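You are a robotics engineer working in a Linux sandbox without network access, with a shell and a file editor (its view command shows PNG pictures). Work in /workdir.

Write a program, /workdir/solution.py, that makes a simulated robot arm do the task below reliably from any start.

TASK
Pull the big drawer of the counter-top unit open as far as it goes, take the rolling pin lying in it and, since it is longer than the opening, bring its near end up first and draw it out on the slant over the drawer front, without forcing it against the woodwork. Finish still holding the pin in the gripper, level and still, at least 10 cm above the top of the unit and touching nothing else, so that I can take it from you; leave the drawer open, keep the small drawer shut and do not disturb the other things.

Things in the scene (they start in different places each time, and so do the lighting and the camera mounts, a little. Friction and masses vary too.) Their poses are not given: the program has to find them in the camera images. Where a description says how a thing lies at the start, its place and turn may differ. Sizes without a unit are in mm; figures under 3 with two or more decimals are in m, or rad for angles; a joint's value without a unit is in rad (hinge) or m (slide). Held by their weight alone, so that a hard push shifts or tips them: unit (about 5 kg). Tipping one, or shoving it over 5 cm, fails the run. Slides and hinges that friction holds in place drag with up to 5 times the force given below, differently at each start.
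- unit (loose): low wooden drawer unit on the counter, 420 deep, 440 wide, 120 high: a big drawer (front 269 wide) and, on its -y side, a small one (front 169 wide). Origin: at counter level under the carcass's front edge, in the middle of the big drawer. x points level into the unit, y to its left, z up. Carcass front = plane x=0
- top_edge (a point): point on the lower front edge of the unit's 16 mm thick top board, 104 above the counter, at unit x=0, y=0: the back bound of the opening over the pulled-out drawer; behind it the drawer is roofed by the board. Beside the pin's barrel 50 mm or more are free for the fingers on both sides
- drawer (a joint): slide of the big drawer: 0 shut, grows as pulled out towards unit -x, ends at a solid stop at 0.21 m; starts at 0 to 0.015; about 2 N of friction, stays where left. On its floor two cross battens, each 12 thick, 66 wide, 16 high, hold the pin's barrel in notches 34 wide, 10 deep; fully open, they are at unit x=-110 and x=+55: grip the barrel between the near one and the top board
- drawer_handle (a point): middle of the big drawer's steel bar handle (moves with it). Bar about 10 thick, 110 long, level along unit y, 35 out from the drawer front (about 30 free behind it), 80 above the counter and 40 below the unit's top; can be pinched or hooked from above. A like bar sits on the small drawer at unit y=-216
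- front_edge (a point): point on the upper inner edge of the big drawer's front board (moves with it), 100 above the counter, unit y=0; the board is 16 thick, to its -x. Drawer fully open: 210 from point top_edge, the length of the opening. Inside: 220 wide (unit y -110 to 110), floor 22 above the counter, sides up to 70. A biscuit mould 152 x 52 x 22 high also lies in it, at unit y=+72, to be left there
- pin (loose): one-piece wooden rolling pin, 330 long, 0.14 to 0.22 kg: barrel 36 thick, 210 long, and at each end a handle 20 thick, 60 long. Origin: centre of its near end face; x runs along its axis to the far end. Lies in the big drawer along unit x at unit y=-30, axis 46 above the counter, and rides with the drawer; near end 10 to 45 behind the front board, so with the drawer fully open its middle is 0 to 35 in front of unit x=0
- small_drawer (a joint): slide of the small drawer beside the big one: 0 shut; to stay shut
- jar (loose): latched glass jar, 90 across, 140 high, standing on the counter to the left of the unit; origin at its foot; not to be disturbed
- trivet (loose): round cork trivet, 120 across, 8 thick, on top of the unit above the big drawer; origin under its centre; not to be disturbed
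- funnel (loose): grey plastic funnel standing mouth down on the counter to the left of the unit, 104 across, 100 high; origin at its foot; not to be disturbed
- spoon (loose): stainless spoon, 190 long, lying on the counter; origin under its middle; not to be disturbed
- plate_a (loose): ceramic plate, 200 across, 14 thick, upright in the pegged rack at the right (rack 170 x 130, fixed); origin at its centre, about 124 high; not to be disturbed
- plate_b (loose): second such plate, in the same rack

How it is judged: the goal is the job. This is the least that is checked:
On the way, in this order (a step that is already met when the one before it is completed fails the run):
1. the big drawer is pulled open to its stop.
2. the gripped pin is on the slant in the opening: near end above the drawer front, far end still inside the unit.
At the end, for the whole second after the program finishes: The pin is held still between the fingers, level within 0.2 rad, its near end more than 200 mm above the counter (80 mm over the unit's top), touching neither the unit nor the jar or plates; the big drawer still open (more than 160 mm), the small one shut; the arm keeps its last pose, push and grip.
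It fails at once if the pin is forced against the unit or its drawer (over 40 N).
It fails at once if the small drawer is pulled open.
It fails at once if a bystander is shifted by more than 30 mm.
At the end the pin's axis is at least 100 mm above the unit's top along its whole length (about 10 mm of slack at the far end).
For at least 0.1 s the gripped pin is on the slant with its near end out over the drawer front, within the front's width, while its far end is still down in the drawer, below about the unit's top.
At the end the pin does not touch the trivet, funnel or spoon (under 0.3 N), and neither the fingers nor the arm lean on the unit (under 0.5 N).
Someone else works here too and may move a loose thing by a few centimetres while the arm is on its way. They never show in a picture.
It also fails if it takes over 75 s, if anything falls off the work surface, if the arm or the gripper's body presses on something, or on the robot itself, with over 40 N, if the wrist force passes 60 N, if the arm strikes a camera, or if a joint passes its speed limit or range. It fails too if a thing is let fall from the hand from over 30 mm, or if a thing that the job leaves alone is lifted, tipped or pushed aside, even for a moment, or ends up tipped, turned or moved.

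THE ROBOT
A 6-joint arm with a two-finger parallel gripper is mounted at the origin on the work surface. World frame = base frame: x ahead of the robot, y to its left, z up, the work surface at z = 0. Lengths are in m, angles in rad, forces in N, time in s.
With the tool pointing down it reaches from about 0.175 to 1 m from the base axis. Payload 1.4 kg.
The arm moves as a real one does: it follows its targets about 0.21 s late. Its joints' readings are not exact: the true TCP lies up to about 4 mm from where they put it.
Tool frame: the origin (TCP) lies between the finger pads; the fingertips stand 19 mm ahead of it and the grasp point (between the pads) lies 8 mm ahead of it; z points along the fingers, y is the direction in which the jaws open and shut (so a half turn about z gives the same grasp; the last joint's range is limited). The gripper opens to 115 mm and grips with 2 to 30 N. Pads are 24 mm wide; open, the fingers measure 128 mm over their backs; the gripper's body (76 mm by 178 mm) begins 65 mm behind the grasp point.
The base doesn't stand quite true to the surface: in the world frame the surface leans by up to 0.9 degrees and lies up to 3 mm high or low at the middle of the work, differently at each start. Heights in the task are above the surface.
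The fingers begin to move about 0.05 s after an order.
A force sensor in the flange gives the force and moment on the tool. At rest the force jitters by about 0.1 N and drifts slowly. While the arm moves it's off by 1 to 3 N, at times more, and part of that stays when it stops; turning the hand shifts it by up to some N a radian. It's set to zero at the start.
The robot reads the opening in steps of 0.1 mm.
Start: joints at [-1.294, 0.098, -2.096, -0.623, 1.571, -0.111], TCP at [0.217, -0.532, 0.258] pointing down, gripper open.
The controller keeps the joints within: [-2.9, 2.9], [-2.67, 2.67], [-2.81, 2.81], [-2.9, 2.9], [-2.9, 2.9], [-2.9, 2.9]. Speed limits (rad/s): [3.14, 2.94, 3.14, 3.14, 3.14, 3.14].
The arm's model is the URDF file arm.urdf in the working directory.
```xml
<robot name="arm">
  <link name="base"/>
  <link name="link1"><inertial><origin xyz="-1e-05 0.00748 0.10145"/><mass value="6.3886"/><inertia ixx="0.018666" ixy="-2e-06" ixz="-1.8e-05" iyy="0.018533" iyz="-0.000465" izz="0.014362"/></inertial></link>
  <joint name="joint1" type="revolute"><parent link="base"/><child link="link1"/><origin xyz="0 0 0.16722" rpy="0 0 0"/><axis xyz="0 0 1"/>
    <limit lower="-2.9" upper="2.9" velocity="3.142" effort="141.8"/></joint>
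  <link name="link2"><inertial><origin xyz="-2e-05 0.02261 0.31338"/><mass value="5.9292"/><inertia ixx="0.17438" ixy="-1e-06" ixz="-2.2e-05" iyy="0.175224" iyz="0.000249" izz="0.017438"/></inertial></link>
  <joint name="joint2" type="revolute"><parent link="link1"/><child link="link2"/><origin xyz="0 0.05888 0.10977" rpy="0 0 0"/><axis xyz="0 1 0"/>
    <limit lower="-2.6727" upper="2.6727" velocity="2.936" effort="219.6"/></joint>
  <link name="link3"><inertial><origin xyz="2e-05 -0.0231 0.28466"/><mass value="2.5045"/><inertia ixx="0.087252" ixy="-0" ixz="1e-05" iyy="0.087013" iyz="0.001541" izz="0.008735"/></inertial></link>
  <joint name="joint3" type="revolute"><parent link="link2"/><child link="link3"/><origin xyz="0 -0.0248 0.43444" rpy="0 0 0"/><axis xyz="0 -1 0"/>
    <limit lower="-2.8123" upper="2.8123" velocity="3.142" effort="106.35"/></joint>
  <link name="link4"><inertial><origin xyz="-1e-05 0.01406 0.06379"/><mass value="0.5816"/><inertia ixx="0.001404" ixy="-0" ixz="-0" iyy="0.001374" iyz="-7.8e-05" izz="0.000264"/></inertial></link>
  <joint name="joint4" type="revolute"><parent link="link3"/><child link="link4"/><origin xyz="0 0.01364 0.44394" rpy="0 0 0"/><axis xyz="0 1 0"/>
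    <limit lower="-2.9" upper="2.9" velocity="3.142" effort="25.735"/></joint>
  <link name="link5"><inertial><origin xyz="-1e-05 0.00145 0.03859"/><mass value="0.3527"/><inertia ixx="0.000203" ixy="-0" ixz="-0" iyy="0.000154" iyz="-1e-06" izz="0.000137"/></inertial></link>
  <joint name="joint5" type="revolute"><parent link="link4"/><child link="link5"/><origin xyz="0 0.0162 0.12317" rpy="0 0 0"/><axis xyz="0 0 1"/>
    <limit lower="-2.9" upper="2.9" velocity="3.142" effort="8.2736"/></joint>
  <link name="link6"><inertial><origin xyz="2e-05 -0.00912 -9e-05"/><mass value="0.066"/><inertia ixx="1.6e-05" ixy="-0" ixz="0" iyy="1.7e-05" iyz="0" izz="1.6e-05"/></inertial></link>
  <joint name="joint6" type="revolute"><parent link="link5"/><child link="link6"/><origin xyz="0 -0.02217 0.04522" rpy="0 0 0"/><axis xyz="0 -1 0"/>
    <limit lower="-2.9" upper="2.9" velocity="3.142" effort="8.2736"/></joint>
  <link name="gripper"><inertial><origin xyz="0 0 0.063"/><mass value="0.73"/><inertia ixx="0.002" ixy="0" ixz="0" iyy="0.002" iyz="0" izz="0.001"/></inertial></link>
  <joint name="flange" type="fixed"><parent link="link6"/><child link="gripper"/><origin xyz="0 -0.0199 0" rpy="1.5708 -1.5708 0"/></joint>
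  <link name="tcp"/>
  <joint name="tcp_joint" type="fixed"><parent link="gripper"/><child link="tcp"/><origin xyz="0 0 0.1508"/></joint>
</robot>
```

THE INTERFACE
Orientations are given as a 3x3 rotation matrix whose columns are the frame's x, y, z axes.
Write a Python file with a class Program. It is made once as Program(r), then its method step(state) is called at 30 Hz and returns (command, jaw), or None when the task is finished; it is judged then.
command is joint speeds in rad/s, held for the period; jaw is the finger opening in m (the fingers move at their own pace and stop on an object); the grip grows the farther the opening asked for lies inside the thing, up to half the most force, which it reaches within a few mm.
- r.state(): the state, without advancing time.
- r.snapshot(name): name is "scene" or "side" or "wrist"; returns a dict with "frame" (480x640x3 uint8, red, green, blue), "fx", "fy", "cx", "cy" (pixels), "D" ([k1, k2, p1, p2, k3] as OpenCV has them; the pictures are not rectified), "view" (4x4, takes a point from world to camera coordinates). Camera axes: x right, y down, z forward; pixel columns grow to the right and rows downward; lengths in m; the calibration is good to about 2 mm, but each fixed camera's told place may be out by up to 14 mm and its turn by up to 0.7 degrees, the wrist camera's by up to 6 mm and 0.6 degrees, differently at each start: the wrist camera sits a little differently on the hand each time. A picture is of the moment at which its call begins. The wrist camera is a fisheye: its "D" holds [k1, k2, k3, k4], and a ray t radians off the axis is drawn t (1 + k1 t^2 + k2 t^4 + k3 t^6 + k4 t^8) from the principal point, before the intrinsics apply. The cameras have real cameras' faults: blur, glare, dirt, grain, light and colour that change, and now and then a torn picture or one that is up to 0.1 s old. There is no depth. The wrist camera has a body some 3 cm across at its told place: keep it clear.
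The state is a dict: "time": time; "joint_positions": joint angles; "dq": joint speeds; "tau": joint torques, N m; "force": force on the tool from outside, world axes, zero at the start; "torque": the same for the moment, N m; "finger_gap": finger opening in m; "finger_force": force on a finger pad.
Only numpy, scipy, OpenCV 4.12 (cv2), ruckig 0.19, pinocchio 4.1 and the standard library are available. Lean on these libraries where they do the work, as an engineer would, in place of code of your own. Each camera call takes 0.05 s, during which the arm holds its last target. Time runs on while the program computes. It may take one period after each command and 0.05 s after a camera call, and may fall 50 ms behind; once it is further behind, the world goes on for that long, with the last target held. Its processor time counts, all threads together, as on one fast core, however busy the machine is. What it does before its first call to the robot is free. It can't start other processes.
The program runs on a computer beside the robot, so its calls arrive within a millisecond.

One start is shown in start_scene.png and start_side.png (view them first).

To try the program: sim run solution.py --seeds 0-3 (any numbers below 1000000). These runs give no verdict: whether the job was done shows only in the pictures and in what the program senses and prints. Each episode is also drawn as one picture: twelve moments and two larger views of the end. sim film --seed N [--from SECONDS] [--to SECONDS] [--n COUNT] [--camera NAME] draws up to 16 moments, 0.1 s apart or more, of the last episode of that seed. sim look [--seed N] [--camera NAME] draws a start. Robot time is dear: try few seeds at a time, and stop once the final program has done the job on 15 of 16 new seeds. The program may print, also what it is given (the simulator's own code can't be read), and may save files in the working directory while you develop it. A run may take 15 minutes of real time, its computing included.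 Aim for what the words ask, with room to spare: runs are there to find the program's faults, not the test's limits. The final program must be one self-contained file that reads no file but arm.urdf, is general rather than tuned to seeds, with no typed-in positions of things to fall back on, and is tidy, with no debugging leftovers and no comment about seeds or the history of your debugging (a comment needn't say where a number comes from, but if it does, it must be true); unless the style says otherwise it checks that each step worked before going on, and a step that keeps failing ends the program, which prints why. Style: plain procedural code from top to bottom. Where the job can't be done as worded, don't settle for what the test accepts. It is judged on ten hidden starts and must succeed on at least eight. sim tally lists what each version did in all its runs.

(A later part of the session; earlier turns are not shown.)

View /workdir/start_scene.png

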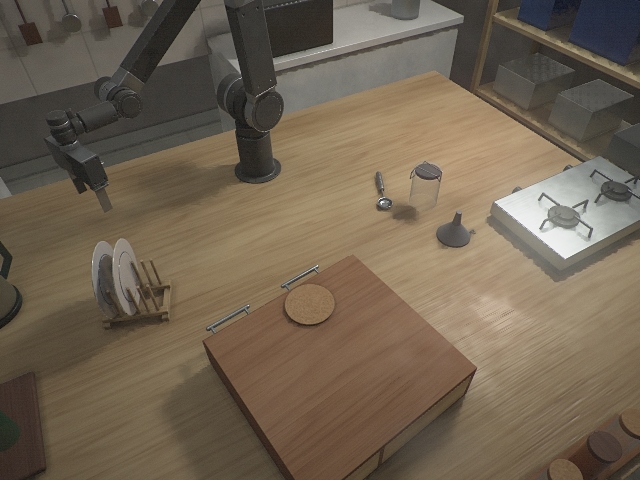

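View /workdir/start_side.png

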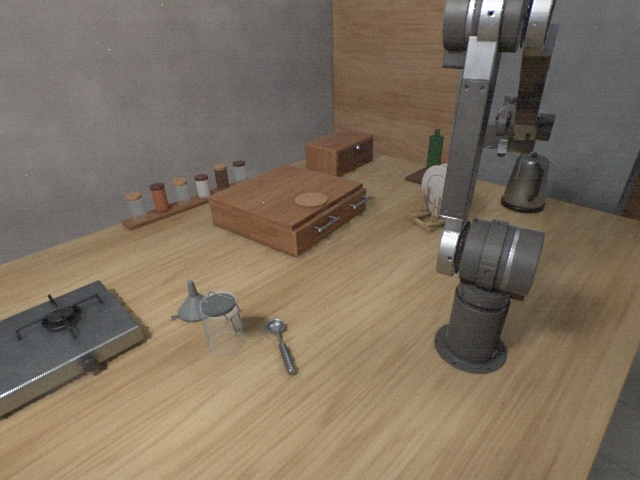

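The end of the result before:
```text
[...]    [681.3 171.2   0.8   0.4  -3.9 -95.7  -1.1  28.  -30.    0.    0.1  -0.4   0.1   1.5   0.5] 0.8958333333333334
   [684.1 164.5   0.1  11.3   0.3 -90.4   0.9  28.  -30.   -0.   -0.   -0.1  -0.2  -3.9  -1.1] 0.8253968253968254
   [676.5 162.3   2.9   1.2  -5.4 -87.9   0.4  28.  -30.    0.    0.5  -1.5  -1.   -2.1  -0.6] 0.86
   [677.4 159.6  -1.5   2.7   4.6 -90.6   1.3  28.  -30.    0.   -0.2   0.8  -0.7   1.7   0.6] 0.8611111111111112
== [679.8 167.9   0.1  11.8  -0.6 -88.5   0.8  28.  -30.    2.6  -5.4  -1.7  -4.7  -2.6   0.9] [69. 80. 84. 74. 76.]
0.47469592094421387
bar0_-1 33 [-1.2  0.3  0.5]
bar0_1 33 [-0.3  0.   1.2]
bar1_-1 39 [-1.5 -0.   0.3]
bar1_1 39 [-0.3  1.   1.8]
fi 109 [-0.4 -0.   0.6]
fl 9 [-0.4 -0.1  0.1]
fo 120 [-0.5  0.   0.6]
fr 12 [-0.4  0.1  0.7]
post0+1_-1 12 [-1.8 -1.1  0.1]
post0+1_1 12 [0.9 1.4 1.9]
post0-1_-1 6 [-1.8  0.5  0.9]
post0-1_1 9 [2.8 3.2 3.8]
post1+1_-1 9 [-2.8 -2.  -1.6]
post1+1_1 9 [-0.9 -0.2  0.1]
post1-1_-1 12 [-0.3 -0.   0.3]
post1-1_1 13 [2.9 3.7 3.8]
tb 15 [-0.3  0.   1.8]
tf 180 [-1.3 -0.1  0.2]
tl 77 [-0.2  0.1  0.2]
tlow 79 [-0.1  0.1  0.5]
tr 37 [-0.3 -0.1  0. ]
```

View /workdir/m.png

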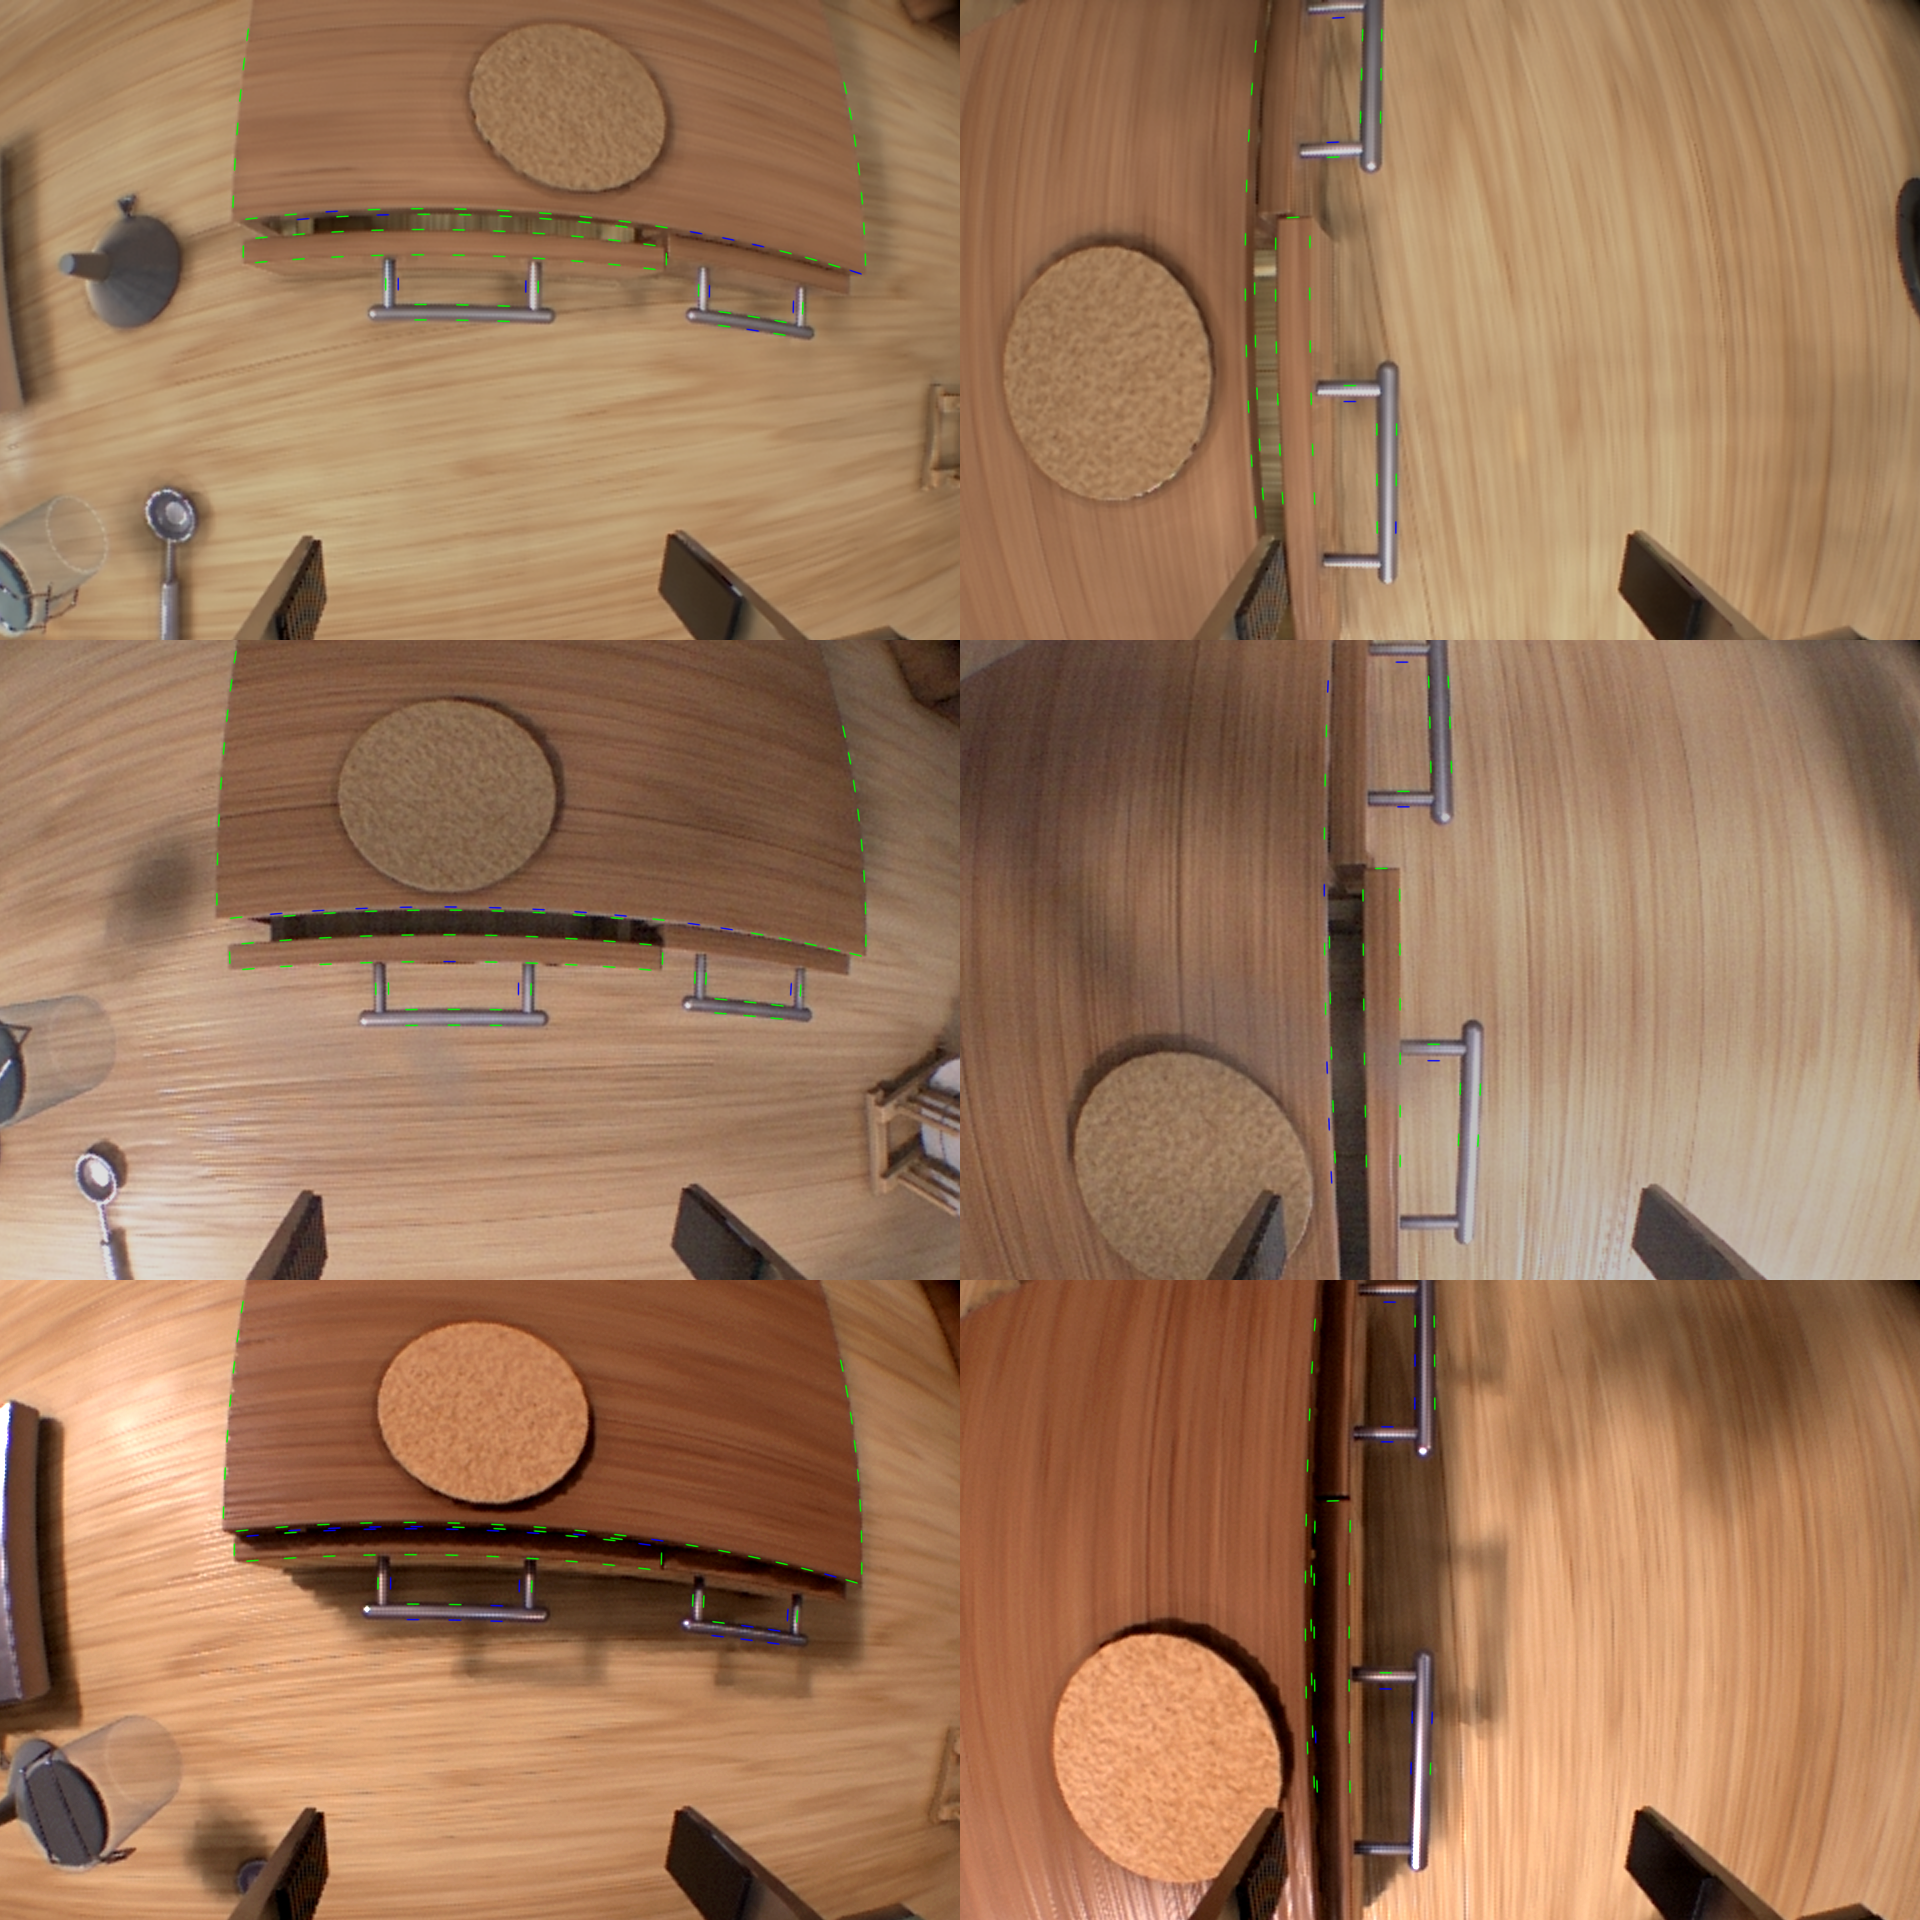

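```bash
cd /workdir; cat > solution.py <<'E'
"""Open the big drawer, draw the rolling pin out on the slant and hold it up level.

The scene camera finds the unit roughly. An edge model of the unit, drawer and pin is then
fitted to wrist pictures, together with the error of the wrist camera's mount. Every step that
takes time is a generator that yields one joint target per period; do_job() lists the steps.
Lengths are in m and angles in rad. Points are in the unit's frame unless said otherwise.
"""
from types import SimpleNamespace

import cv2
import numpy as np
import pinocchio
import ruckig
from scipy.interpolate import PchipInterpolator
from scipy.ndimage import gaussian_filter1d, maximum_filter1d
from scipy.optimize import least_squares

cv2.setNumThreads(1)

# The arm.
DT = 1 / 30
MODEL = pinocchio.buildModelFromUrdf("arm.urdf")
DATA = MODEL.createData()
TCP = MODEL.getFrameId("tcp")
JOINT_RANGE = MODEL.upperPositionLimit - 0.05
GRASP_AHEAD = 0.008
JAW_OPEN = 0.115
TRIES = 3

# The unit, its big drawer and the pin.
DEPTH, LEFT, RIGHT, TOP, ROOF = 0.42, 0.138, -0.302, 0.12, 0.104
FRONT_THICK, FRONT_RIGHT, FRONT_TOP = 0.016, -0.131, 0.1
INNER_Y, SIDE_TOP, TRAVEL = 0.11, 0.07, 0.21
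BAR_X, BAR_Z, BAR_RADIUS, POST_Y, SMALL_BAR_Y = -0.051, 0.08, 0.005, 0.047, -0.216
PIN_LENGTH, PIN_HANDLE, PIN_HANDLE_RADIUS, BARREL_RADIUS = 0.33, 0.06, 0.01, 0.018
NOTCH_Y, PIN_Z = -0.03, 0.046

# The grip on the pin: near its middle, the hand leaning back to clear the top board.
GRIP_X, GRIP_LEAN = -0.04, 0.3
HANDOVER_Z = TOP + 0.16

# An estimate is a vector: the unit's place and turn in the world, the drawer's opening, the
# pin's near end in the drawer, and the correction to the wrist camera's told place and turn.
X, Y, Z, ROLL, PITCH, YAW, DRAWER, PIN_X, PIN_Y = range(9)
PLACE, TURN, CAM_PLACE, CAM_TURN = slice(0, 3), slice(3, 6), slice(9, 12), slice(12, 15)
ROUGH_SPREAD = np.array([.05, .05, .004, .01, .01, .1, .05, .02, .002] + [.003] * 3 + [.006] * 3)
FINE_SPREAD = np.array([.05, .05, .0005, .002, .002, .1, .05, .02, .002] + [.0001] * 3 + [.0003] * 3)
ON_CARCASS, ON_DRAWER, ON_PIN = range(3)
EDGE = np.dtype([("middle", float, 3), ("span", float, 3), ("radius", float), ("part", int)])
PIXEL_STEP = 0.5
MIN_SUPPORT = 0.5


class Failure(Exception):
    """A step did not work and the program has to end."""


# ---------------------------------------------------------------- geometry

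def pose(place=(0, 0, 0), turn=(0, 0, 0)):
    return pinocchio.SE3(pinocchio.exp3(np.array(turn, float)), np.array(place, float)).homogeneous


def apply(transform, points):
    return points @ transform[:3, :3].T + transform[:3, 3]


def unit_pose(est):
    return pose(est[PLACE], est[TURN])


def hand_pose(est, point, turn=0.0, lean=0.0):
    """TCP pose, fingers down, with the grasp point at `point`; a positive lean is away from the unit."""
    return (unit_pose(est) @ pose(point, (0, -lean, 0)) @ pose(turn=(0, 0, turn))
            @ pose((0, 0, GRASP_AHEAD), (np.pi, 0, 0)))


def tcp_pose(q):
    pinocchio.framesForwardKinematics(MODEL, DATA, q)
    return DATA.oMf[TCP].homogeneous


def joints_for(goal, q):
    """Inverse kinematics, starting from q."""
    for _ in range(100):
        now = tcp_pose(q)
        error = np.r_[goal[:3, 3] - now[:3, 3], pinocchio.log3(goal[:3, :3] @ now[:3, :3].T)]
        if np.abs(error).max() < 1e-6 and (np.abs(q) < JOINT_RANGE).all():
            return q
        jac = pinocchio.computeFrameJacobian(MODEL, DATA, q, TCP, pinocchio.LOCAL_WORLD_ALIGNED)
        change = np.linalg.solve(jac.T @ jac + 1e-6 * np.eye(6), jac.T @ error)
        q = q + change / max(1.0, np.abs(change).max() / 0.3)
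    raise Failure(f"the arm cannot reach {np.round(goal[:3, 3], 3)}")


def grasp_point(arm, est):
    hand = np.linalg.inv(unit_pose(est)) @ tcp_pose(arm.state["joint_positions"])
    return apply(hand, np.array([0, 0, GRASP_AHEAD]))


def around(value, reach, step):
    return value + np.arange(-reach, reach + step / 2, step)


# ---------------------------------------------------------------- pictures

def take_shot(arm, camera):
    """Median of three pictures, which drops a torn one and calms the grain."""
    snaps = [arm.robot.snapshot(camera) for _ in range(3)]
    a, b, c = (snap["frame"] for snap in snaps)
    frame = np.clip(c, np.minimum(a, b), np.maximum(a, b))
    last = snaps[-1]
    return SimpleNamespace(
        image=cv2.GaussianBlur(frame.astype(np.float32), (0, 0), 0.7),
        matrix=np.array([[last["fx"], 0, last["cx"]], [0, last["fy"], last["cy"]], [0, 0, 1]]),
        distortion=np.array(last["D"], float), fisheye=camera == "wrist", view=np.array(last["view"]),
        tcp=tcp_pose(arm.state["joint_positions"]), gap=arm.state["finger_gap"])


def project(shot, points):
    """Pixels of points given in the camera's frame."""
    lens = cv2.fisheye.projectPoints if shot.fisheye else cv2.projectPoints
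    return lens(points.reshape(1, -1, 3), np.zeros(3), np.zeros(3), shot.matrix, shot.distortion)[0].reshape(-1, 2)


def find_unit_roughly(shot):
    """Estimate from the rectangle, at the height of the unit's top, that is redder than its surround."""
    cell = 0.005
    xs, ys = np.meshgrid(np.arange(0, 1.4, cell), np.arange(-0.8, 0.8, cell))
    plane = apply(shot.view, np.dstack([xs, ys, np.full_like(xs, TOP)]))
    lookup = project(shot, plane).reshape(*xs.shape, 2).astype(np.float32)
    redness = np.log(cv2.GaussianBlur(shot.image, (0, 0), 1.5) + 8) @ np.float32([1, -1.5, 0.5])
    redness = cv2.remap(redness, lookup, None, cv2.INTER_LINEAR, borderValue=np.nan)
    redness = np.nan_to_num(np.clip(redness - np.nanmedian(redness), 0, 0.1))
    u, v = np.meshgrid(around(0, 0.36, cell), around(0, 0.36, cell))
    found = []
    for yaw in around(0, 0.75, 0.025):
        cos, sin = np.cos(yaw), np.sin(yaw)
        out = np.maximum(abs(u * cos + v * sin) - DEPTH / 2, abs(v * cos - u * sin) - (LEFT - RIGHT) / 2)
        inner, outer = (out < 0) & (out > -0.04), (out >= 0) & (out < 0.04)
        kernel = np.float32(inner / inner.sum() - outer / outer.sum())
        contrast = cv2.filter2D(redness, -1, kernel, borderType=cv2.BORDER_CONSTANT)
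        best = contrast.argmax()
        found.append((contrast.flat[best], xs.flat[best], ys.flat[best], yaw))
    contrast, x, y, yaw = max(found)
    if contrast < 0.01:
        return None
    est = np.zeros(len(ROUGH_SPREAD))
    est[PLACE] = apply(pose((x, y, 0), (0, 0, yaw)), -np.array([DEPTH, LEFT + RIGHT, 0]) / 2)
    est[[YAW, PIN_Y]] = yaw, NOTCH_Y
    return est


# ---------------------------------------------------------------- edge model

def edge_model(drawer_open):
    """The edges as short pieces; a rod gives one piece for each of its two outlines."""
    lines = [((0, RIGHT, TOP), (0, LEFT, TOP), 0, ON_CARCASS),
             ((DEPTH, RIGHT, TOP), (DEPTH, LEFT, TOP), 0, ON_CARCASS),
             ((0, -INNER_Y, ROOF), (0, INNER_Y, ROOF), 0, ON_CARCASS)]
    lines += [((0, y, TOP), (DEPTH, y, TOP), 0, ON_CARCASS) for y in (LEFT, RIGHT)]
    lines += [((x, FRONT_RIGHT, FRONT_TOP), (x, LEFT, FRONT_TOP), 0, ON_DRAWER) for x in (0, -FRONT_THICK)]
    lines += [((-FRONT_THICK, y, FRONT_TOP), (0, y, FRONT_TOP), 0, ON_DRAWER) for y in (LEFT, FRONT_RIGHT)]
    for y, part in ((0, ON_DRAWER), (SMALL_BAR_Y, ON_CARCASS)):
        lines.append(((BAR_X, y - 0.04, BAR_Z), (BAR_X, y + 0.04, BAR_Z), BAR_RADIUS, part))
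        lines += [((BAR_X + 0.007, post, BAR_Z), (BAR_X + 0.03, post, BAR_Z), 0.004, part)
                  for post in (y - POST_Y, y + POST_Y)]
    if drawer_open:
        lines += [((0, y, SIDE_TOP), (TRAVEL, y, SIDE_TOP), 0, ON_DRAWER) for y in (-INNER_Y, INNER_Y)]
        for start, end, radius in ((0, PIN_HANDLE, PIN_HANDLE_RADIUS),
                                   (PIN_HANDLE, PIN_LENGTH - PIN_HANDLE, BARREL_RADIUS)):
            lines.append(((start, 0, PIN_Z), (end, 0, PIN_Z), radius, ON_PIN))
            rim = [(start, radius * np.sin(a), PIN_Z + radius * np.cos(a)) for a in np.linspace(-1.2, 1.2, 5)]
            lines += [(a, b, 0, ON_PIN) for a, b in zip(rim, rim[1:])]
    pieces = []
    for start, end, radius, part in lines:
        count = max(1, round(np.linalg.norm(np.subtract(end, start)) / 0.025))
        span = np.subtract(end, start) / count
        pieces += [(start + span * (i + 0.5), span, side, part) for i in range(count) for side in {radius, -radius}]
    return np.array(pieces, EDGE)


def edge_points(edges, est, shot):
    """The pieces' middles, the camera's place, and the transform from unit to camera."""
    to_camera = pose(est[CAM_PLACE], est[CAM_TURN]) @ shot.view @ unit_pose(est)
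    eye = np.linalg.inv(to_camera)[:3, 3]
    points = edges["middle"].copy()
    points[edges["part"] != ON_CARCASS, 0] -= est[DRAWER]
    points[edges["part"] == ON_PIN, :2] += est[[PIN_X, PIN_Y]]
    aside = np.cross(edges["span"], points - eye)
    points += aside * (edges["radius"] / np.linalg.norm(aside, axis=1))[:, None]
    return points, eye, to_camera


def edge_pixels(edges, est, shot):
    points, _, to_camera = edge_points(edges, est, shot)
    return project(shot, apply(to_camera, points))


def behind_box(eye, points, corner, other_corner):
    rays = points - eye + 1e-12
    a, b = (corner - eye) / rays, (other_corner - eye) / rays
    enter, leave = np.minimum(a, b).max(axis=1), np.maximum(a, b).min(axis=1)
    return (enter < leave) & (enter < 0.99) & (leave > 0)


def visible_edges(edges, est, shot):
    """The pieces that are in the picture and not behind the top board, the drawer front or the hand."""
    points, eye, to_camera = edge_points(edges, est, shot)
    rays = apply(to_camera, points)
    pixels = project(shot, rays)
    seen = rays[:, 2] > 0.45 * np.linalg.norm(rays, axis=1)
    seen &= ((pixels > 6) & (pixels + 6 < shot.image.shape[1::-1])).all(axis=1)
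    seen &= ~behind_box(eye, points, (0, RIGHT, ROOF), (DEPTH, LEFT, TOP))
    seen &= ~behind_box(eye, points, (-est[DRAWER] - FRONT_THICK, FRONT_RIGHT, 0), (-est[DRAWER], LEFT, FRONT_TOP))
    to_tool = np.linalg.inv(shot.tcp) @ unit_pose(est)
    eye, points = apply(to_tool, eye), apply(to_tool, points)
    seen &= ~behind_box(eye, points, (-0.3, -0.1, -0.1), (0.044, 0.1, -0.05))
    for y in (-shot.gap / 2 - 0.004, shot.gap / 2 + 0.004):
        seen &= ~behind_box(eye, points, (-0.019, y - 0.012, -0.06), (0.019, y + 0.012, 0.024))
    return edges[seen]


def edge_profiles(edges, est, shot, reach):
    """For each piece: its pixel, its normal, and the picture's edge strength along that normal."""
    pixels = edge_pixels(edges, est, shot)
    nudged = edges.copy()
    nudged["middle"] += 0.01 * edges["span"]
    along = (edge_pixels(nudged, est, shot) - pixels) / 0.01
    normals = along[:, ::-1] * (1, -1) / np.linalg.norm(along, axis=1, keepdims=True)
    offsets = around(0, reach, PIXEL_STEP)
    lookup = (pixels[:, None, None] + along[:, None, None] * np.linspace(-0.45, 0.45, 12)[:, None, None]
              + normals[:, None, None] * offsets[:, None])
    colours = cv2.remap(shot.image, np.float32(lookup.reshape(-1, len(offsets), 2)), None,
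                        cv2.INTER_LINEAR, borderMode=cv2.BORDER_REPLICATE)
    colours = colours.reshape(len(edges), -1, len(offsets), 3).mean(axis=1)
    slope = gaussian_filter1d(colours, 1.2, axis=1, order=1) / PIXEL_STEP
    slope /= gaussian_filter1d(colours, 8, axis=1) + 8
    # Changes of hue weigh more than changes of brightness, which shadows and wood grain make too.
    mix = np.array([[1 / 3, 1 / 3, 1 / 3], [3, -3, 0], [0, 2, -2]])
    return pixels, normals, offsets, np.linalg.norm(slope @ mix.T, axis=2)


def grid_search(edges, est, shot, grid):
    """The estimate on the grid {index: values} that puts the pieces on the strongest edges."""
    edges = visible_edges(edges, est, shot)
    pixels, normals, offsets, strength = edge_profiles(edges, est, shot, 80)
    strength = maximum_filter1d(strength / (strength + 0.08), 3, axis=1)
    column = np.float32(len(offsets) / 2)
    for index, values in zip(grid, np.ix_(*grid.values())):
        nudged = est.copy()
        nudged[index] += 1e-4
        rate = ((edge_pixels(edges, nudged, shot) - pixels) * normals).sum(axis=1) / 1e-4
        column = column + np.float32((values - est[index])[..., None] * rate / PIXEL_STEP)
    score = strength[np.arange(len(edges)), np.int32(np.clip(column, 0, len(offsets) - 1))].mean(axis=-1)
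    best = est.copy()
    best[list(grid)] = [values[i] for values, i in zip(grid.values(), np.unravel_index(score.argmax(), score.shape))]
    return best


def match_edges(edges, est, shot, window=1.5):
    """Pair each visible piece with the strongest edge within about `window` pixels of it."""
    edges = visible_edges(edges, est, shot)
    pixels, normals, offsets, strength = edge_profiles(edges, est, shot, 12)
    before, middle, after = strength[:, :-2], strength[:, 1:-1], strength[:, 2:]
    peaks = middle * ((middle >= before) & (middle > after))
    at = np.arange(len(edges)), (peaks * np.exp(-0.5 * (offsets[1:-1] / window) ** 2)).argmax(axis=1)
    between = 0.5 * (before[at] - after[at]) / (before[at] - 2 * middle[at] + after[at] - 1e-9)
    shift = offsets[1:-1][at[1]] + PIXEL_STEP * np.clip(between, -0.5, 0.5)
    return SimpleNamespace(shot=shot, edges=edges, normals=normals, pixels=pixels + normals * shift[:, None],
                           weights=peaks[at] ** 2 / (peaks[at] ** 2 + 0.04 ** 2))


def misses(est, match):
    return ((edge_pixels(match.edges, est, match.shot) - match.pixels) * match.normals).sum(axis=1)


def support(est, match):
    """Share of the pieces that lie on an edge; the worse of those along and those across the unit."""
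    good = (np.abs(misses(est, match)) < 1.3) & (match.weights > 0.2)
    lengthwise = match.edges["span"][:, 0] != 0
    return min(good[group].sum() / max(group.sum(), 1) for group in (lengthwise, ~lengthwise))


def solve(est, prior, spread, matches):
    """Robust least squares over the matched edges, held to the prior within its spread."""
    def residuals(trial):
        parts = [(trial - prior) / spread]
        for match in matches:
            miss = misses(trial, match) / 0.8
            parts.append(match.weights * np.sign(miss) * np.sqrt(np.log1p(miss ** 2)))
        return np.concatenate(parts)
    return least_squares(residuals, est, x_scale=spread, max_nfev=12, ftol=1e-3).x


def refine(edges, est, prior, spread, shots):
    """The estimate that fits all the shots, and its support in the one that it fits worst."""
    for window in (3, 2, 1.5):
        est = solve(est, prior, spread, [match_edges(edges, est, shot, window) for shot in shots])
    return est, min(support(est, match_edges(edges, est, shot)) for shot in shots)


def find_unit(edges, prior, spread, shot, openings):
    """Fit unit and drawer to one wrist shot, allowing that the unit is some centimetres off the prior."""
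    est = grid_search(edges, prior, shot, {X: around(prior[X], 0.06, 0.0025), Y: around(prior[Y], 0.06, 0.0025),
                                           YAW: around(prior[YAW], 0.12, 0.012)})
    est = grid_search(edges, est, shot, {X: around(est[X], 0.024, 0.001), Y: around(est[Y], 0.006, 0.002),
                                         Z: around(est[Z], 0.004, 0.004), YAW: around(est[YAW], 0.012, 0.006),
                                         DRAWER: openings})
    return refine(edges, est, prior, spread, [shot])


def find_pin(edges, prior, shot):
    est = grid_search(edges, prior, shot, {PIN_X: np.arange(0, 0.07, 0.001), PIN_Y: around(NOTCH_Y, 0.006, 0.001)})
    spread = np.full(len(est), 1e-6)
    spread[[PIN_X, PIN_Y]] = 0.003
    return refine(edges, est, est, spread, [shot])


# ---------------------------------------------------------------- motion

def progress(length, speed, acceleration):
    """Share of a path done after each period of a jerk-limited move from rest to rest."""
    length = max(length, 1e-6)
    order = ruckig.InputParameter(1)
    order.current_position, order.target_position = [0.0], [length]
    order.max_velocity, order.max_acceleration, order.max_jerk = [speed], [acceleration], [6 * acceleration]
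    trajectory = ruckig.Trajectory(1)
    ruckig.Ruckig(1).calculate(order, trajectory)
    times = np.linspace(0, trajectory.duration, int(trajectory.duration / DT) + 2)[1:]
    return [trajectory.at_time(t)[0][0] / length for t in times]


def wait(arm, seconds):
    for _ in range(round(seconds / DT)):
        yield arm.q


def settle(arm):
    """Come to rest in free space and count targets from the joints' readings, which takes out the sag."""
    yield from wait(arm, 0.4)
    for _ in range(30):
        if np.abs(arm.state["dq"]).max() < 0.006:
            break
        yield arm.q
    arm.q = np.array(arm.state["joint_positions"])


def set_jaw(arm, opening):
    """Order an opening, wait until the fingers stand still, and return their gap."""
    arm.jaw = opening
    yield from wait(arm, 0.15)
    for _ in range(20):
        gap = arm.state["finger_gap"]
        yield from wait(arm, 0.1)
        if abs(arm.state["finger_gap"] - gap) < 0.00025:
            break
    return arm.state["finger_gap"]


def follow(arm, poses, max_force):
    """Pass through one TCP pose per period. On meeting a force, go back a little and return False."""
    start_force, passed = np.array(arm.state["force"]), [arm.q]
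    for goal in poses:
        if np.linalg.norm(arm.state["force"] - start_force) > max_force:
            yield from passed[-20::3][::-1]
            yield from wait(arm, 0.4)
            return False
        passed.append(joints_for(goal, arm.q))
        yield passed[-1]
    return True


def straight(start, goal, speed):
    """Poses on the straight line between two poses; a radian of turn counts as 0.2 m."""
    shift, turn = goal[:3, 3] - start[:3, 3], pinocchio.log3(start[:3, :3].T @ goal[:3, :3])
    length = max(np.linalg.norm(shift), 0.2 * np.linalg.norm(turn))
    return (pose(shift * s) @ start @ pose(turn=turn * s) for s in progress(length, speed, min(0.8, 4 * speed)))


def move(arm, goal, speed=0.35, max_force=np.inf):
    return (yield from follow(arm, straight(tcp_pose(arm.q), goal, speed), max_force))


def rise(arm, height, speed=0.15):
    """Go straight up until the TCP is at least at this height in the world."""
    goal = tcp_pose(arm.q)
    goal[2, 3] = max(goal[2, 3], height)
    yield from move(arm, goal, speed)


def look_from(arm, goal):
    yield from move(arm, goal)
    yield from settle(arm)
    return take_shot(arm, "wrist")


# ---------------------------------------------------------------- the steps

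def survey(arm):
    """Find the unit from several sides, which also shows how the wrist camera sits on the hand."""
    edges, openings = edge_model(drawer_open=False), np.arange(0, 0.017, 0.002)
    views = [((-0.05, -0.1, 0.25), np.pi / 2, 0), ((-0.07, -0.05, 0.22), 0, 0.35),
             ((-0.13, -0.05, 0.22), 0, -0.3), ((-0.05, 0.06, 0.24), -np.pi / 2, 0)]
    yield from rise(arm, 0.36, speed=0.3)
    for _ in range(TRIES):
        rough = find_unit_roughly(take_shot(arm, "scene"))
        if rough is None:
            continue
        rough[DRAWER] = openings.mean()
        yield from move(arm, hand_pose(rough, (*views[0][0][:2], 0.33), *views[0][1:]), speed=0.4)
        est, matches = rough, []
        for view in views:
            shot = yield from look_from(arm, hand_pose(est, *view))
            found, share = find_unit(edges, est, ROUGH_SPREAD, shot, openings)
            if share > MIN_SUPPORT:
                matches.append(match_edges(edges, found, shot))
                est = rough.copy()
                est[[X, Y, YAW, DRAWER]] = found[[X, Y, YAW, DRAWER]]
        if len(matches) >= 3:
            est = solve(est, rough, ROUGH_SPREAD, matches)
            est, share = refine(edges, est, rough, ROUGH_SPREAD, [match.shot for match in matches])
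            if share > MIN_SUPPORT:
                return est
        print("The views of the unit do not agree; looking again.")
    raise Failure("the unit was not found in the pictures")


def reach_handle(arm, est):
    """Lower the fingers on both sides of the big drawer's bar and feel that it is between them."""
    edges = edge_model(drawer_open=False)
    for _ in range(TRIES):
        arm.jaw = JAW_OPEN
        shot = yield from look_from(arm, hand_pose(est, (BAR_X - est[DRAWER], 0.05, 0.17), -np.pi / 2))
        found, share = find_unit(edges, est, FINE_SPREAD, shot, around(est[DRAWER], 0.01, 0.002))
        if share <= MIN_SUPPORT:
            continue
        est = found
        arm.jaw = 0.034
        yield from move(arm, hand_pose(est, (BAR_X - est[DRAWER], 0, 0.145), -np.pi / 2))
        yield from set_jaw(arm, arm.jaw)
        at_bar = hand_pose(est, (BAR_X - est[DRAWER], 0, BAR_Z), -np.pi / 2)
        if (yield from move(arm, at_bar, speed=0.05, max_force=8)):
            yield from wait(arm, 0.2)
            gap = yield from set_jaw(arm, 2 * BAR_RADIUS - 0.003)
            if abs(gap - 2 * BAR_RADIUS) < 0.0022:
                return est
        print("The fingers missed the handle; trying again.")
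        yield from set_jaw(arm, 0.034)
        yield from rise(arm, 0.18)
    raise Failure("could not get hold of the drawer's handle")


def pull_to_stop(arm, est):
    """Pull with the bar loose between the fingers, the last bit slowly, until the pull rises at the stop."""
    play = 0.002
    inward = unit_pose(est)[:3, 0]
    stop_x = BAR_X - TRAVEL - play
    yield from set_jaw(arm, 2 * (BAR_RADIUS + play))
    stopped = False
    if (yield from move(arm, hand_pose(est, (stop_x + 0.012, 0, BAR_Z), -np.pi / 2), speed=0.08, max_force=22)):
        pulls = []
        for goal in straight(tcp_pose(arm.q), hand_pose(est, (stop_x - 0.012, 0, BAR_Z), -np.pi / 2), 0.008):
            pulls.append(arm.state["force"] @ inward)
            stopped = len(pulls) > 25 and min(pulls[-2:]) > np.median(pulls[15:]) + 4
            if stopped:
                break
            yield joints_for(goal, arm.q)
    x = grasp_point(arm, est)[0]
    arm.jaw = 0.034
    yield from move(arm, hand_pose(est, (x + play, 0, BAR_Z), -np.pi / 2))
    yield from set_jaw(arm, arm.jaw)
    yield from rise(arm, 0.17)
    return stopped, BAR_X - play - x


def open_drawer(arm, est):
    for _ in range(TRIES):
        est = yield from reach_handle(arm, est)
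        stopped, est[DRAWER] = yield from pull_to_stop(arm, est)
        if stopped and abs(est[DRAWER] - TRAVEL) < 0.01:
            est[DRAWER] = TRAVEL
            return est
        print("The drawer's stop was not felt where it should be; pulling again.")
    raise Failure("the drawer did not come to its stop")


def locate_pin(arm, est):
    """Look into the drawer: see that it is fully open, and where the unit and the pin now lie."""
    edges = edge_model(drawer_open=True)
    of_pin = edges["part"] == ON_PIN
    arm.jaw = JAW_OPEN
    for point, lean in (((-0.21, NOTCH_Y, 0.19), 0.3), ((-0.17, 0, 0.19), 0.3), ((-0.23, -0.06, 0.2), 0.2)):
        shot = yield from look_from(arm, hand_pose(est, point, lean=lean))
        found, share = find_unit(edges[~of_pin], est, FINE_SPREAD, shot, around(TRAVEL, 0.01, 0.002))
        if share > MIN_SUPPORT and abs(found[DRAWER] - TRAVEL) < 0.005:
            found, share = find_pin(edges[of_pin], found, shot)
            if share > 0.35:
                return found
        print("The open drawer and the pin were not made out; looking again.")
    raise Failure("the pin was not seen in the fully open drawer")


def holds_barrel(arm):
    return abs(arm.state["finger_gap"] - 2 * BARREL_RADIUS) < 0.004 and arm.state["finger_force"] > 4


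def grip_pin(arm, est):
    for _ in range(TRIES):
        est = yield from locate_pin(arm, est)
        grip = hand_pose(est, (GRIP_X, est[PIN_Y], PIN_Z), lean=GRIP_LEAN)
        above = grip @ pose((0, 0, -0.09))
        arm.jaw = 0.07
        yield from move(arm, above, speed=0.2)
        if (yield from move(arm, grip, speed=0.06, max_force=8)):
            yield from wait(arm, 0.3)
            yield from set_jaw(arm, 0)
            if holds_barrel(arm):
                return est
        print("The fingers missed the pin's barrel; trying again.")
        yield from set_jaw(arm, 0.07)
        yield from move(arm, above, speed=0.1)
    raise Failure("could not grip the pin")


def way_out(est):
    """Hand poses that take the pin from its notches out over the drawer front and up to level."""
    far_x = est[PIN_X] - est[DRAWER] + PIN_LENGTH
    # Each station is the far end's x and z, and the pin's slant.
    stations = np.array([(far_x, PIN_Z, 0), (far_x, PIN_Z + 0.008, 0.05), (0.135, 0.05, 0.13),
                         (0.124, 0.043, 0.235), (0.09, 0.046, 0.29), (0.03, 0.052, 0.38),
                         (-0.03, 0.072, 0.4), (-0.04, 0.15, 0.3), (-0.01, HANDOVER_Z, 0)])
    way = np.r_[0, np.cumsum(np.linalg.norm(np.diff(stations, axis=0) * (1, 1, PIN_LENGTH), axis=1))]
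    path = PchipInterpolator(way, stations)
    grip = hand_pose(est, (GRIP_X, est[PIN_Y], PIN_Z), lean=GRIP_LEAN)
    hold = np.linalg.inv(unit_pose(est) @ pose((far_x, est[PIN_Y], PIN_Z))) @ grip
    for start, end, speed in ((0, way[6], 0.055), (way[6], way[-1], 0.12)):
        for share in progress(end - start, speed, 0.2):
            x, z, slant = path(start + share * (end - start))
            yield unit_pose(est) @ pose((x, est[PIN_Y], z), (0, slant, 0)) @ hold


def draw_out_pin(arm, est):
    if not (yield from follow(arm, way_out(est), max_force=15)):
        raise Failure("the pin caught on the way out, and was not forced")
    yield from wait(arm, 1.0)
    if not holds_barrel(arm):
        raise Failure("the pin is no longer between the fingers")


def do_job(arm):
    try:
        est = yield from survey(arm)
        est = yield from open_drawer(arm, est)
        est = yield from grip_pin(arm, est)
        yield from draw_out_pin(arm, est)
        print("Done: the pin is held level above the open drawer.")
    except Failure as why:
        print(f"Stopped: {why}.")


class Program:
    def __init__(self, r):
        state = r.state()
        self.arm = SimpleNamespace(robot=r, state=state, q=np.array(state["joint_positions"]), jaw=JAW_OPEN)
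        self.targets = do_job(self.arm)

    def step(self, state):
        self.arm.state = state
        target = next(self.targets, None)
        if target is None:
            return None
        speeds = (target - self.arm.q) / DT
        speeds /= max(1.0, np.max(np.abs(speeds) / (0.8 * MODEL.velocityLimit)))
        self.arm.q = self.arm.q + speeds * DT
        return speeds, self.arm.jaw
E
cat > dbg_tail.py <<'E'

# ======== debug wrapper
import pickle
np.set_printoptions(precision=1,suppress=True,linewidth=200)
LOG={'fits':[],'tr':[],'shots':[]}; A=[]
def _w(name):
    f=globals()[name]
    def g(*a,**k):
        o=f(*a,**k)
        if name!='refine' or len(a[4])>1:
            print('%5.1f'%A[0].state['time'],name,o[0]*1000,'%.2f'%o[1]);LOG['fits'].append((name,len(LOG['shots'])-1,o[0].copy(),a[1].copy()))
        return o
    globals()[name]=g
for n in ('find_unit','find_pin','refine'):_w(n)
def _g(name):
    f=globals()[name]
    def g(*a,**k):
        t=A[0].state['time'];LOG[name+'0']=t
        o=yield from f(*a,**k)
        LOG[name]=(t,A[0].state['time'])
        print('%5.1f'%A[0].state['time'],name,'done',o if name=='pull_to_stop' else '','gap %.1f ff %.1f'%(A[0].state['finger_gap']*1000,A[0].state['finger_force']))
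        return o
    globals()[name]=g
for n in ('reach_handle','pull_to_stop','grip_pin','draw_out_pin'):_g(n)
_ts=take_shot
def take_shot(arm,c):
    s=_ts(arm,c);d=dict(vars(s));d['image']=np.uint8(s.image+.5);LOG['shots'].append(d);return s
_P=Program
class Program(_P):
    def step(s,st):
        if not A:A.append(s.arm)
        LOG['tr'].append(np.r_[st['time'],st['joint_positions'],st['force'],st['torque'],st['finger_gap'],st['finger_force'],s.arm.q])
        o=_P.step(s,st)
        if o is None:
            for c in ('wrist','scene','side'):take_shot(s.arm,c)
            e=LOG['fits'][0][2] if LOG['fits'] else [0,0]
            n='data/r_%d_%d.pkl'%(e[0]*1000,e[1]*1000);print(n);pickle.dump(LOG,open(n,'wb'))
        return o
E
cat solution.py dbg_tail.py > dbg.py; sim run dbg.py --seeds 4
```

```text
seed 4: ran (41.35 s, 0.83 s of it while the program computed)
  peaks (forces smoothed over 0.04 s; joint_speed as a share of its limit): {'wrist_N': 14.06, 'joint_speed': 0.6}
  printed:
      5.0 find_unit [ 651.3  114.2   -3.    -3.3    3.3 -162.3    9.2   -0.   -30.     0.1   -0.5    1.6   -1.4   -1.6   -0.4] 0.88
      7.4 find_unit [ 653.6  110.5   -0.7    1.1    8.2 -161.8    9.4   -0.   -30.     0.     0.     0.4   -3.1   -0.1    0. ] 0.89
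      9.2 find_unit [ 651.2  112.3   -2.2    3.5   -4.6 -164.4    9.4   -0.   -30.    -0.    -0.7    1.     1.5   -1.    -0.7] 0.79
     11.4 find_unit [ 651.7  109.6   -1.1   -7.5   -5.5 -164.6   10.    -0.   -30.    -0.    -0.2    0.6    2.6   -2.    -0.6] 0.91
     11.4 refine [ 650.6  111.1    1.7    1.4    4.  -170.7    9.3   -0.   -30.     0.2   -3.5    3.9   -2.7   -0.2   -8.8] 0.71
     13.0 find_unit [ 651.1  110.8    1.9    1.3    4.3 -168.9    9.3   -0.   -30.     0.2   -3.5    3.9   -2.7   -0.2   -8.8] 0.70
     16.5 reach_handle done  gap 10.6 ff 15.0
     23.2 pull_to_stop done (np.True_, np.float64(0.21083939649998085)) gap 34.0 ff 0.0
     25.3 find_unit [ 649.   111.2    1.8    0.3    4.8 -167.   204.6    0.   -30.     0.2   -3.5    3.9   -2.7   -0.2   -8.8] 0.88
    The open drawer and the pin were not made out; looking again.
     26.7 find_unit [ 649.3  111.3    1.8    0.9    4.7 -166.2  209.9   -0.   -30.     0.2   -3.5    3.9   -2.7   -0.2   -8.8] 0.94
     26.7 find_pin [ 649.3  111.3    1.8    0.9    4.7 -166.2  209.9   27.5  -30.5    0.2   -3.5    3.9   -2.7   -0.2   -8.8] 0.86
     30.7 grip_pin done  gap 35.6 ff 15.0
     39.6 draw_out_pin done  gap 35.6 ff 15.0
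    Done: the pin is held level above the open drawer.
    data/r_651_114.pkl
seed 4 drawn, picture: /workdir/pics/film_5_4.png
1 run
```

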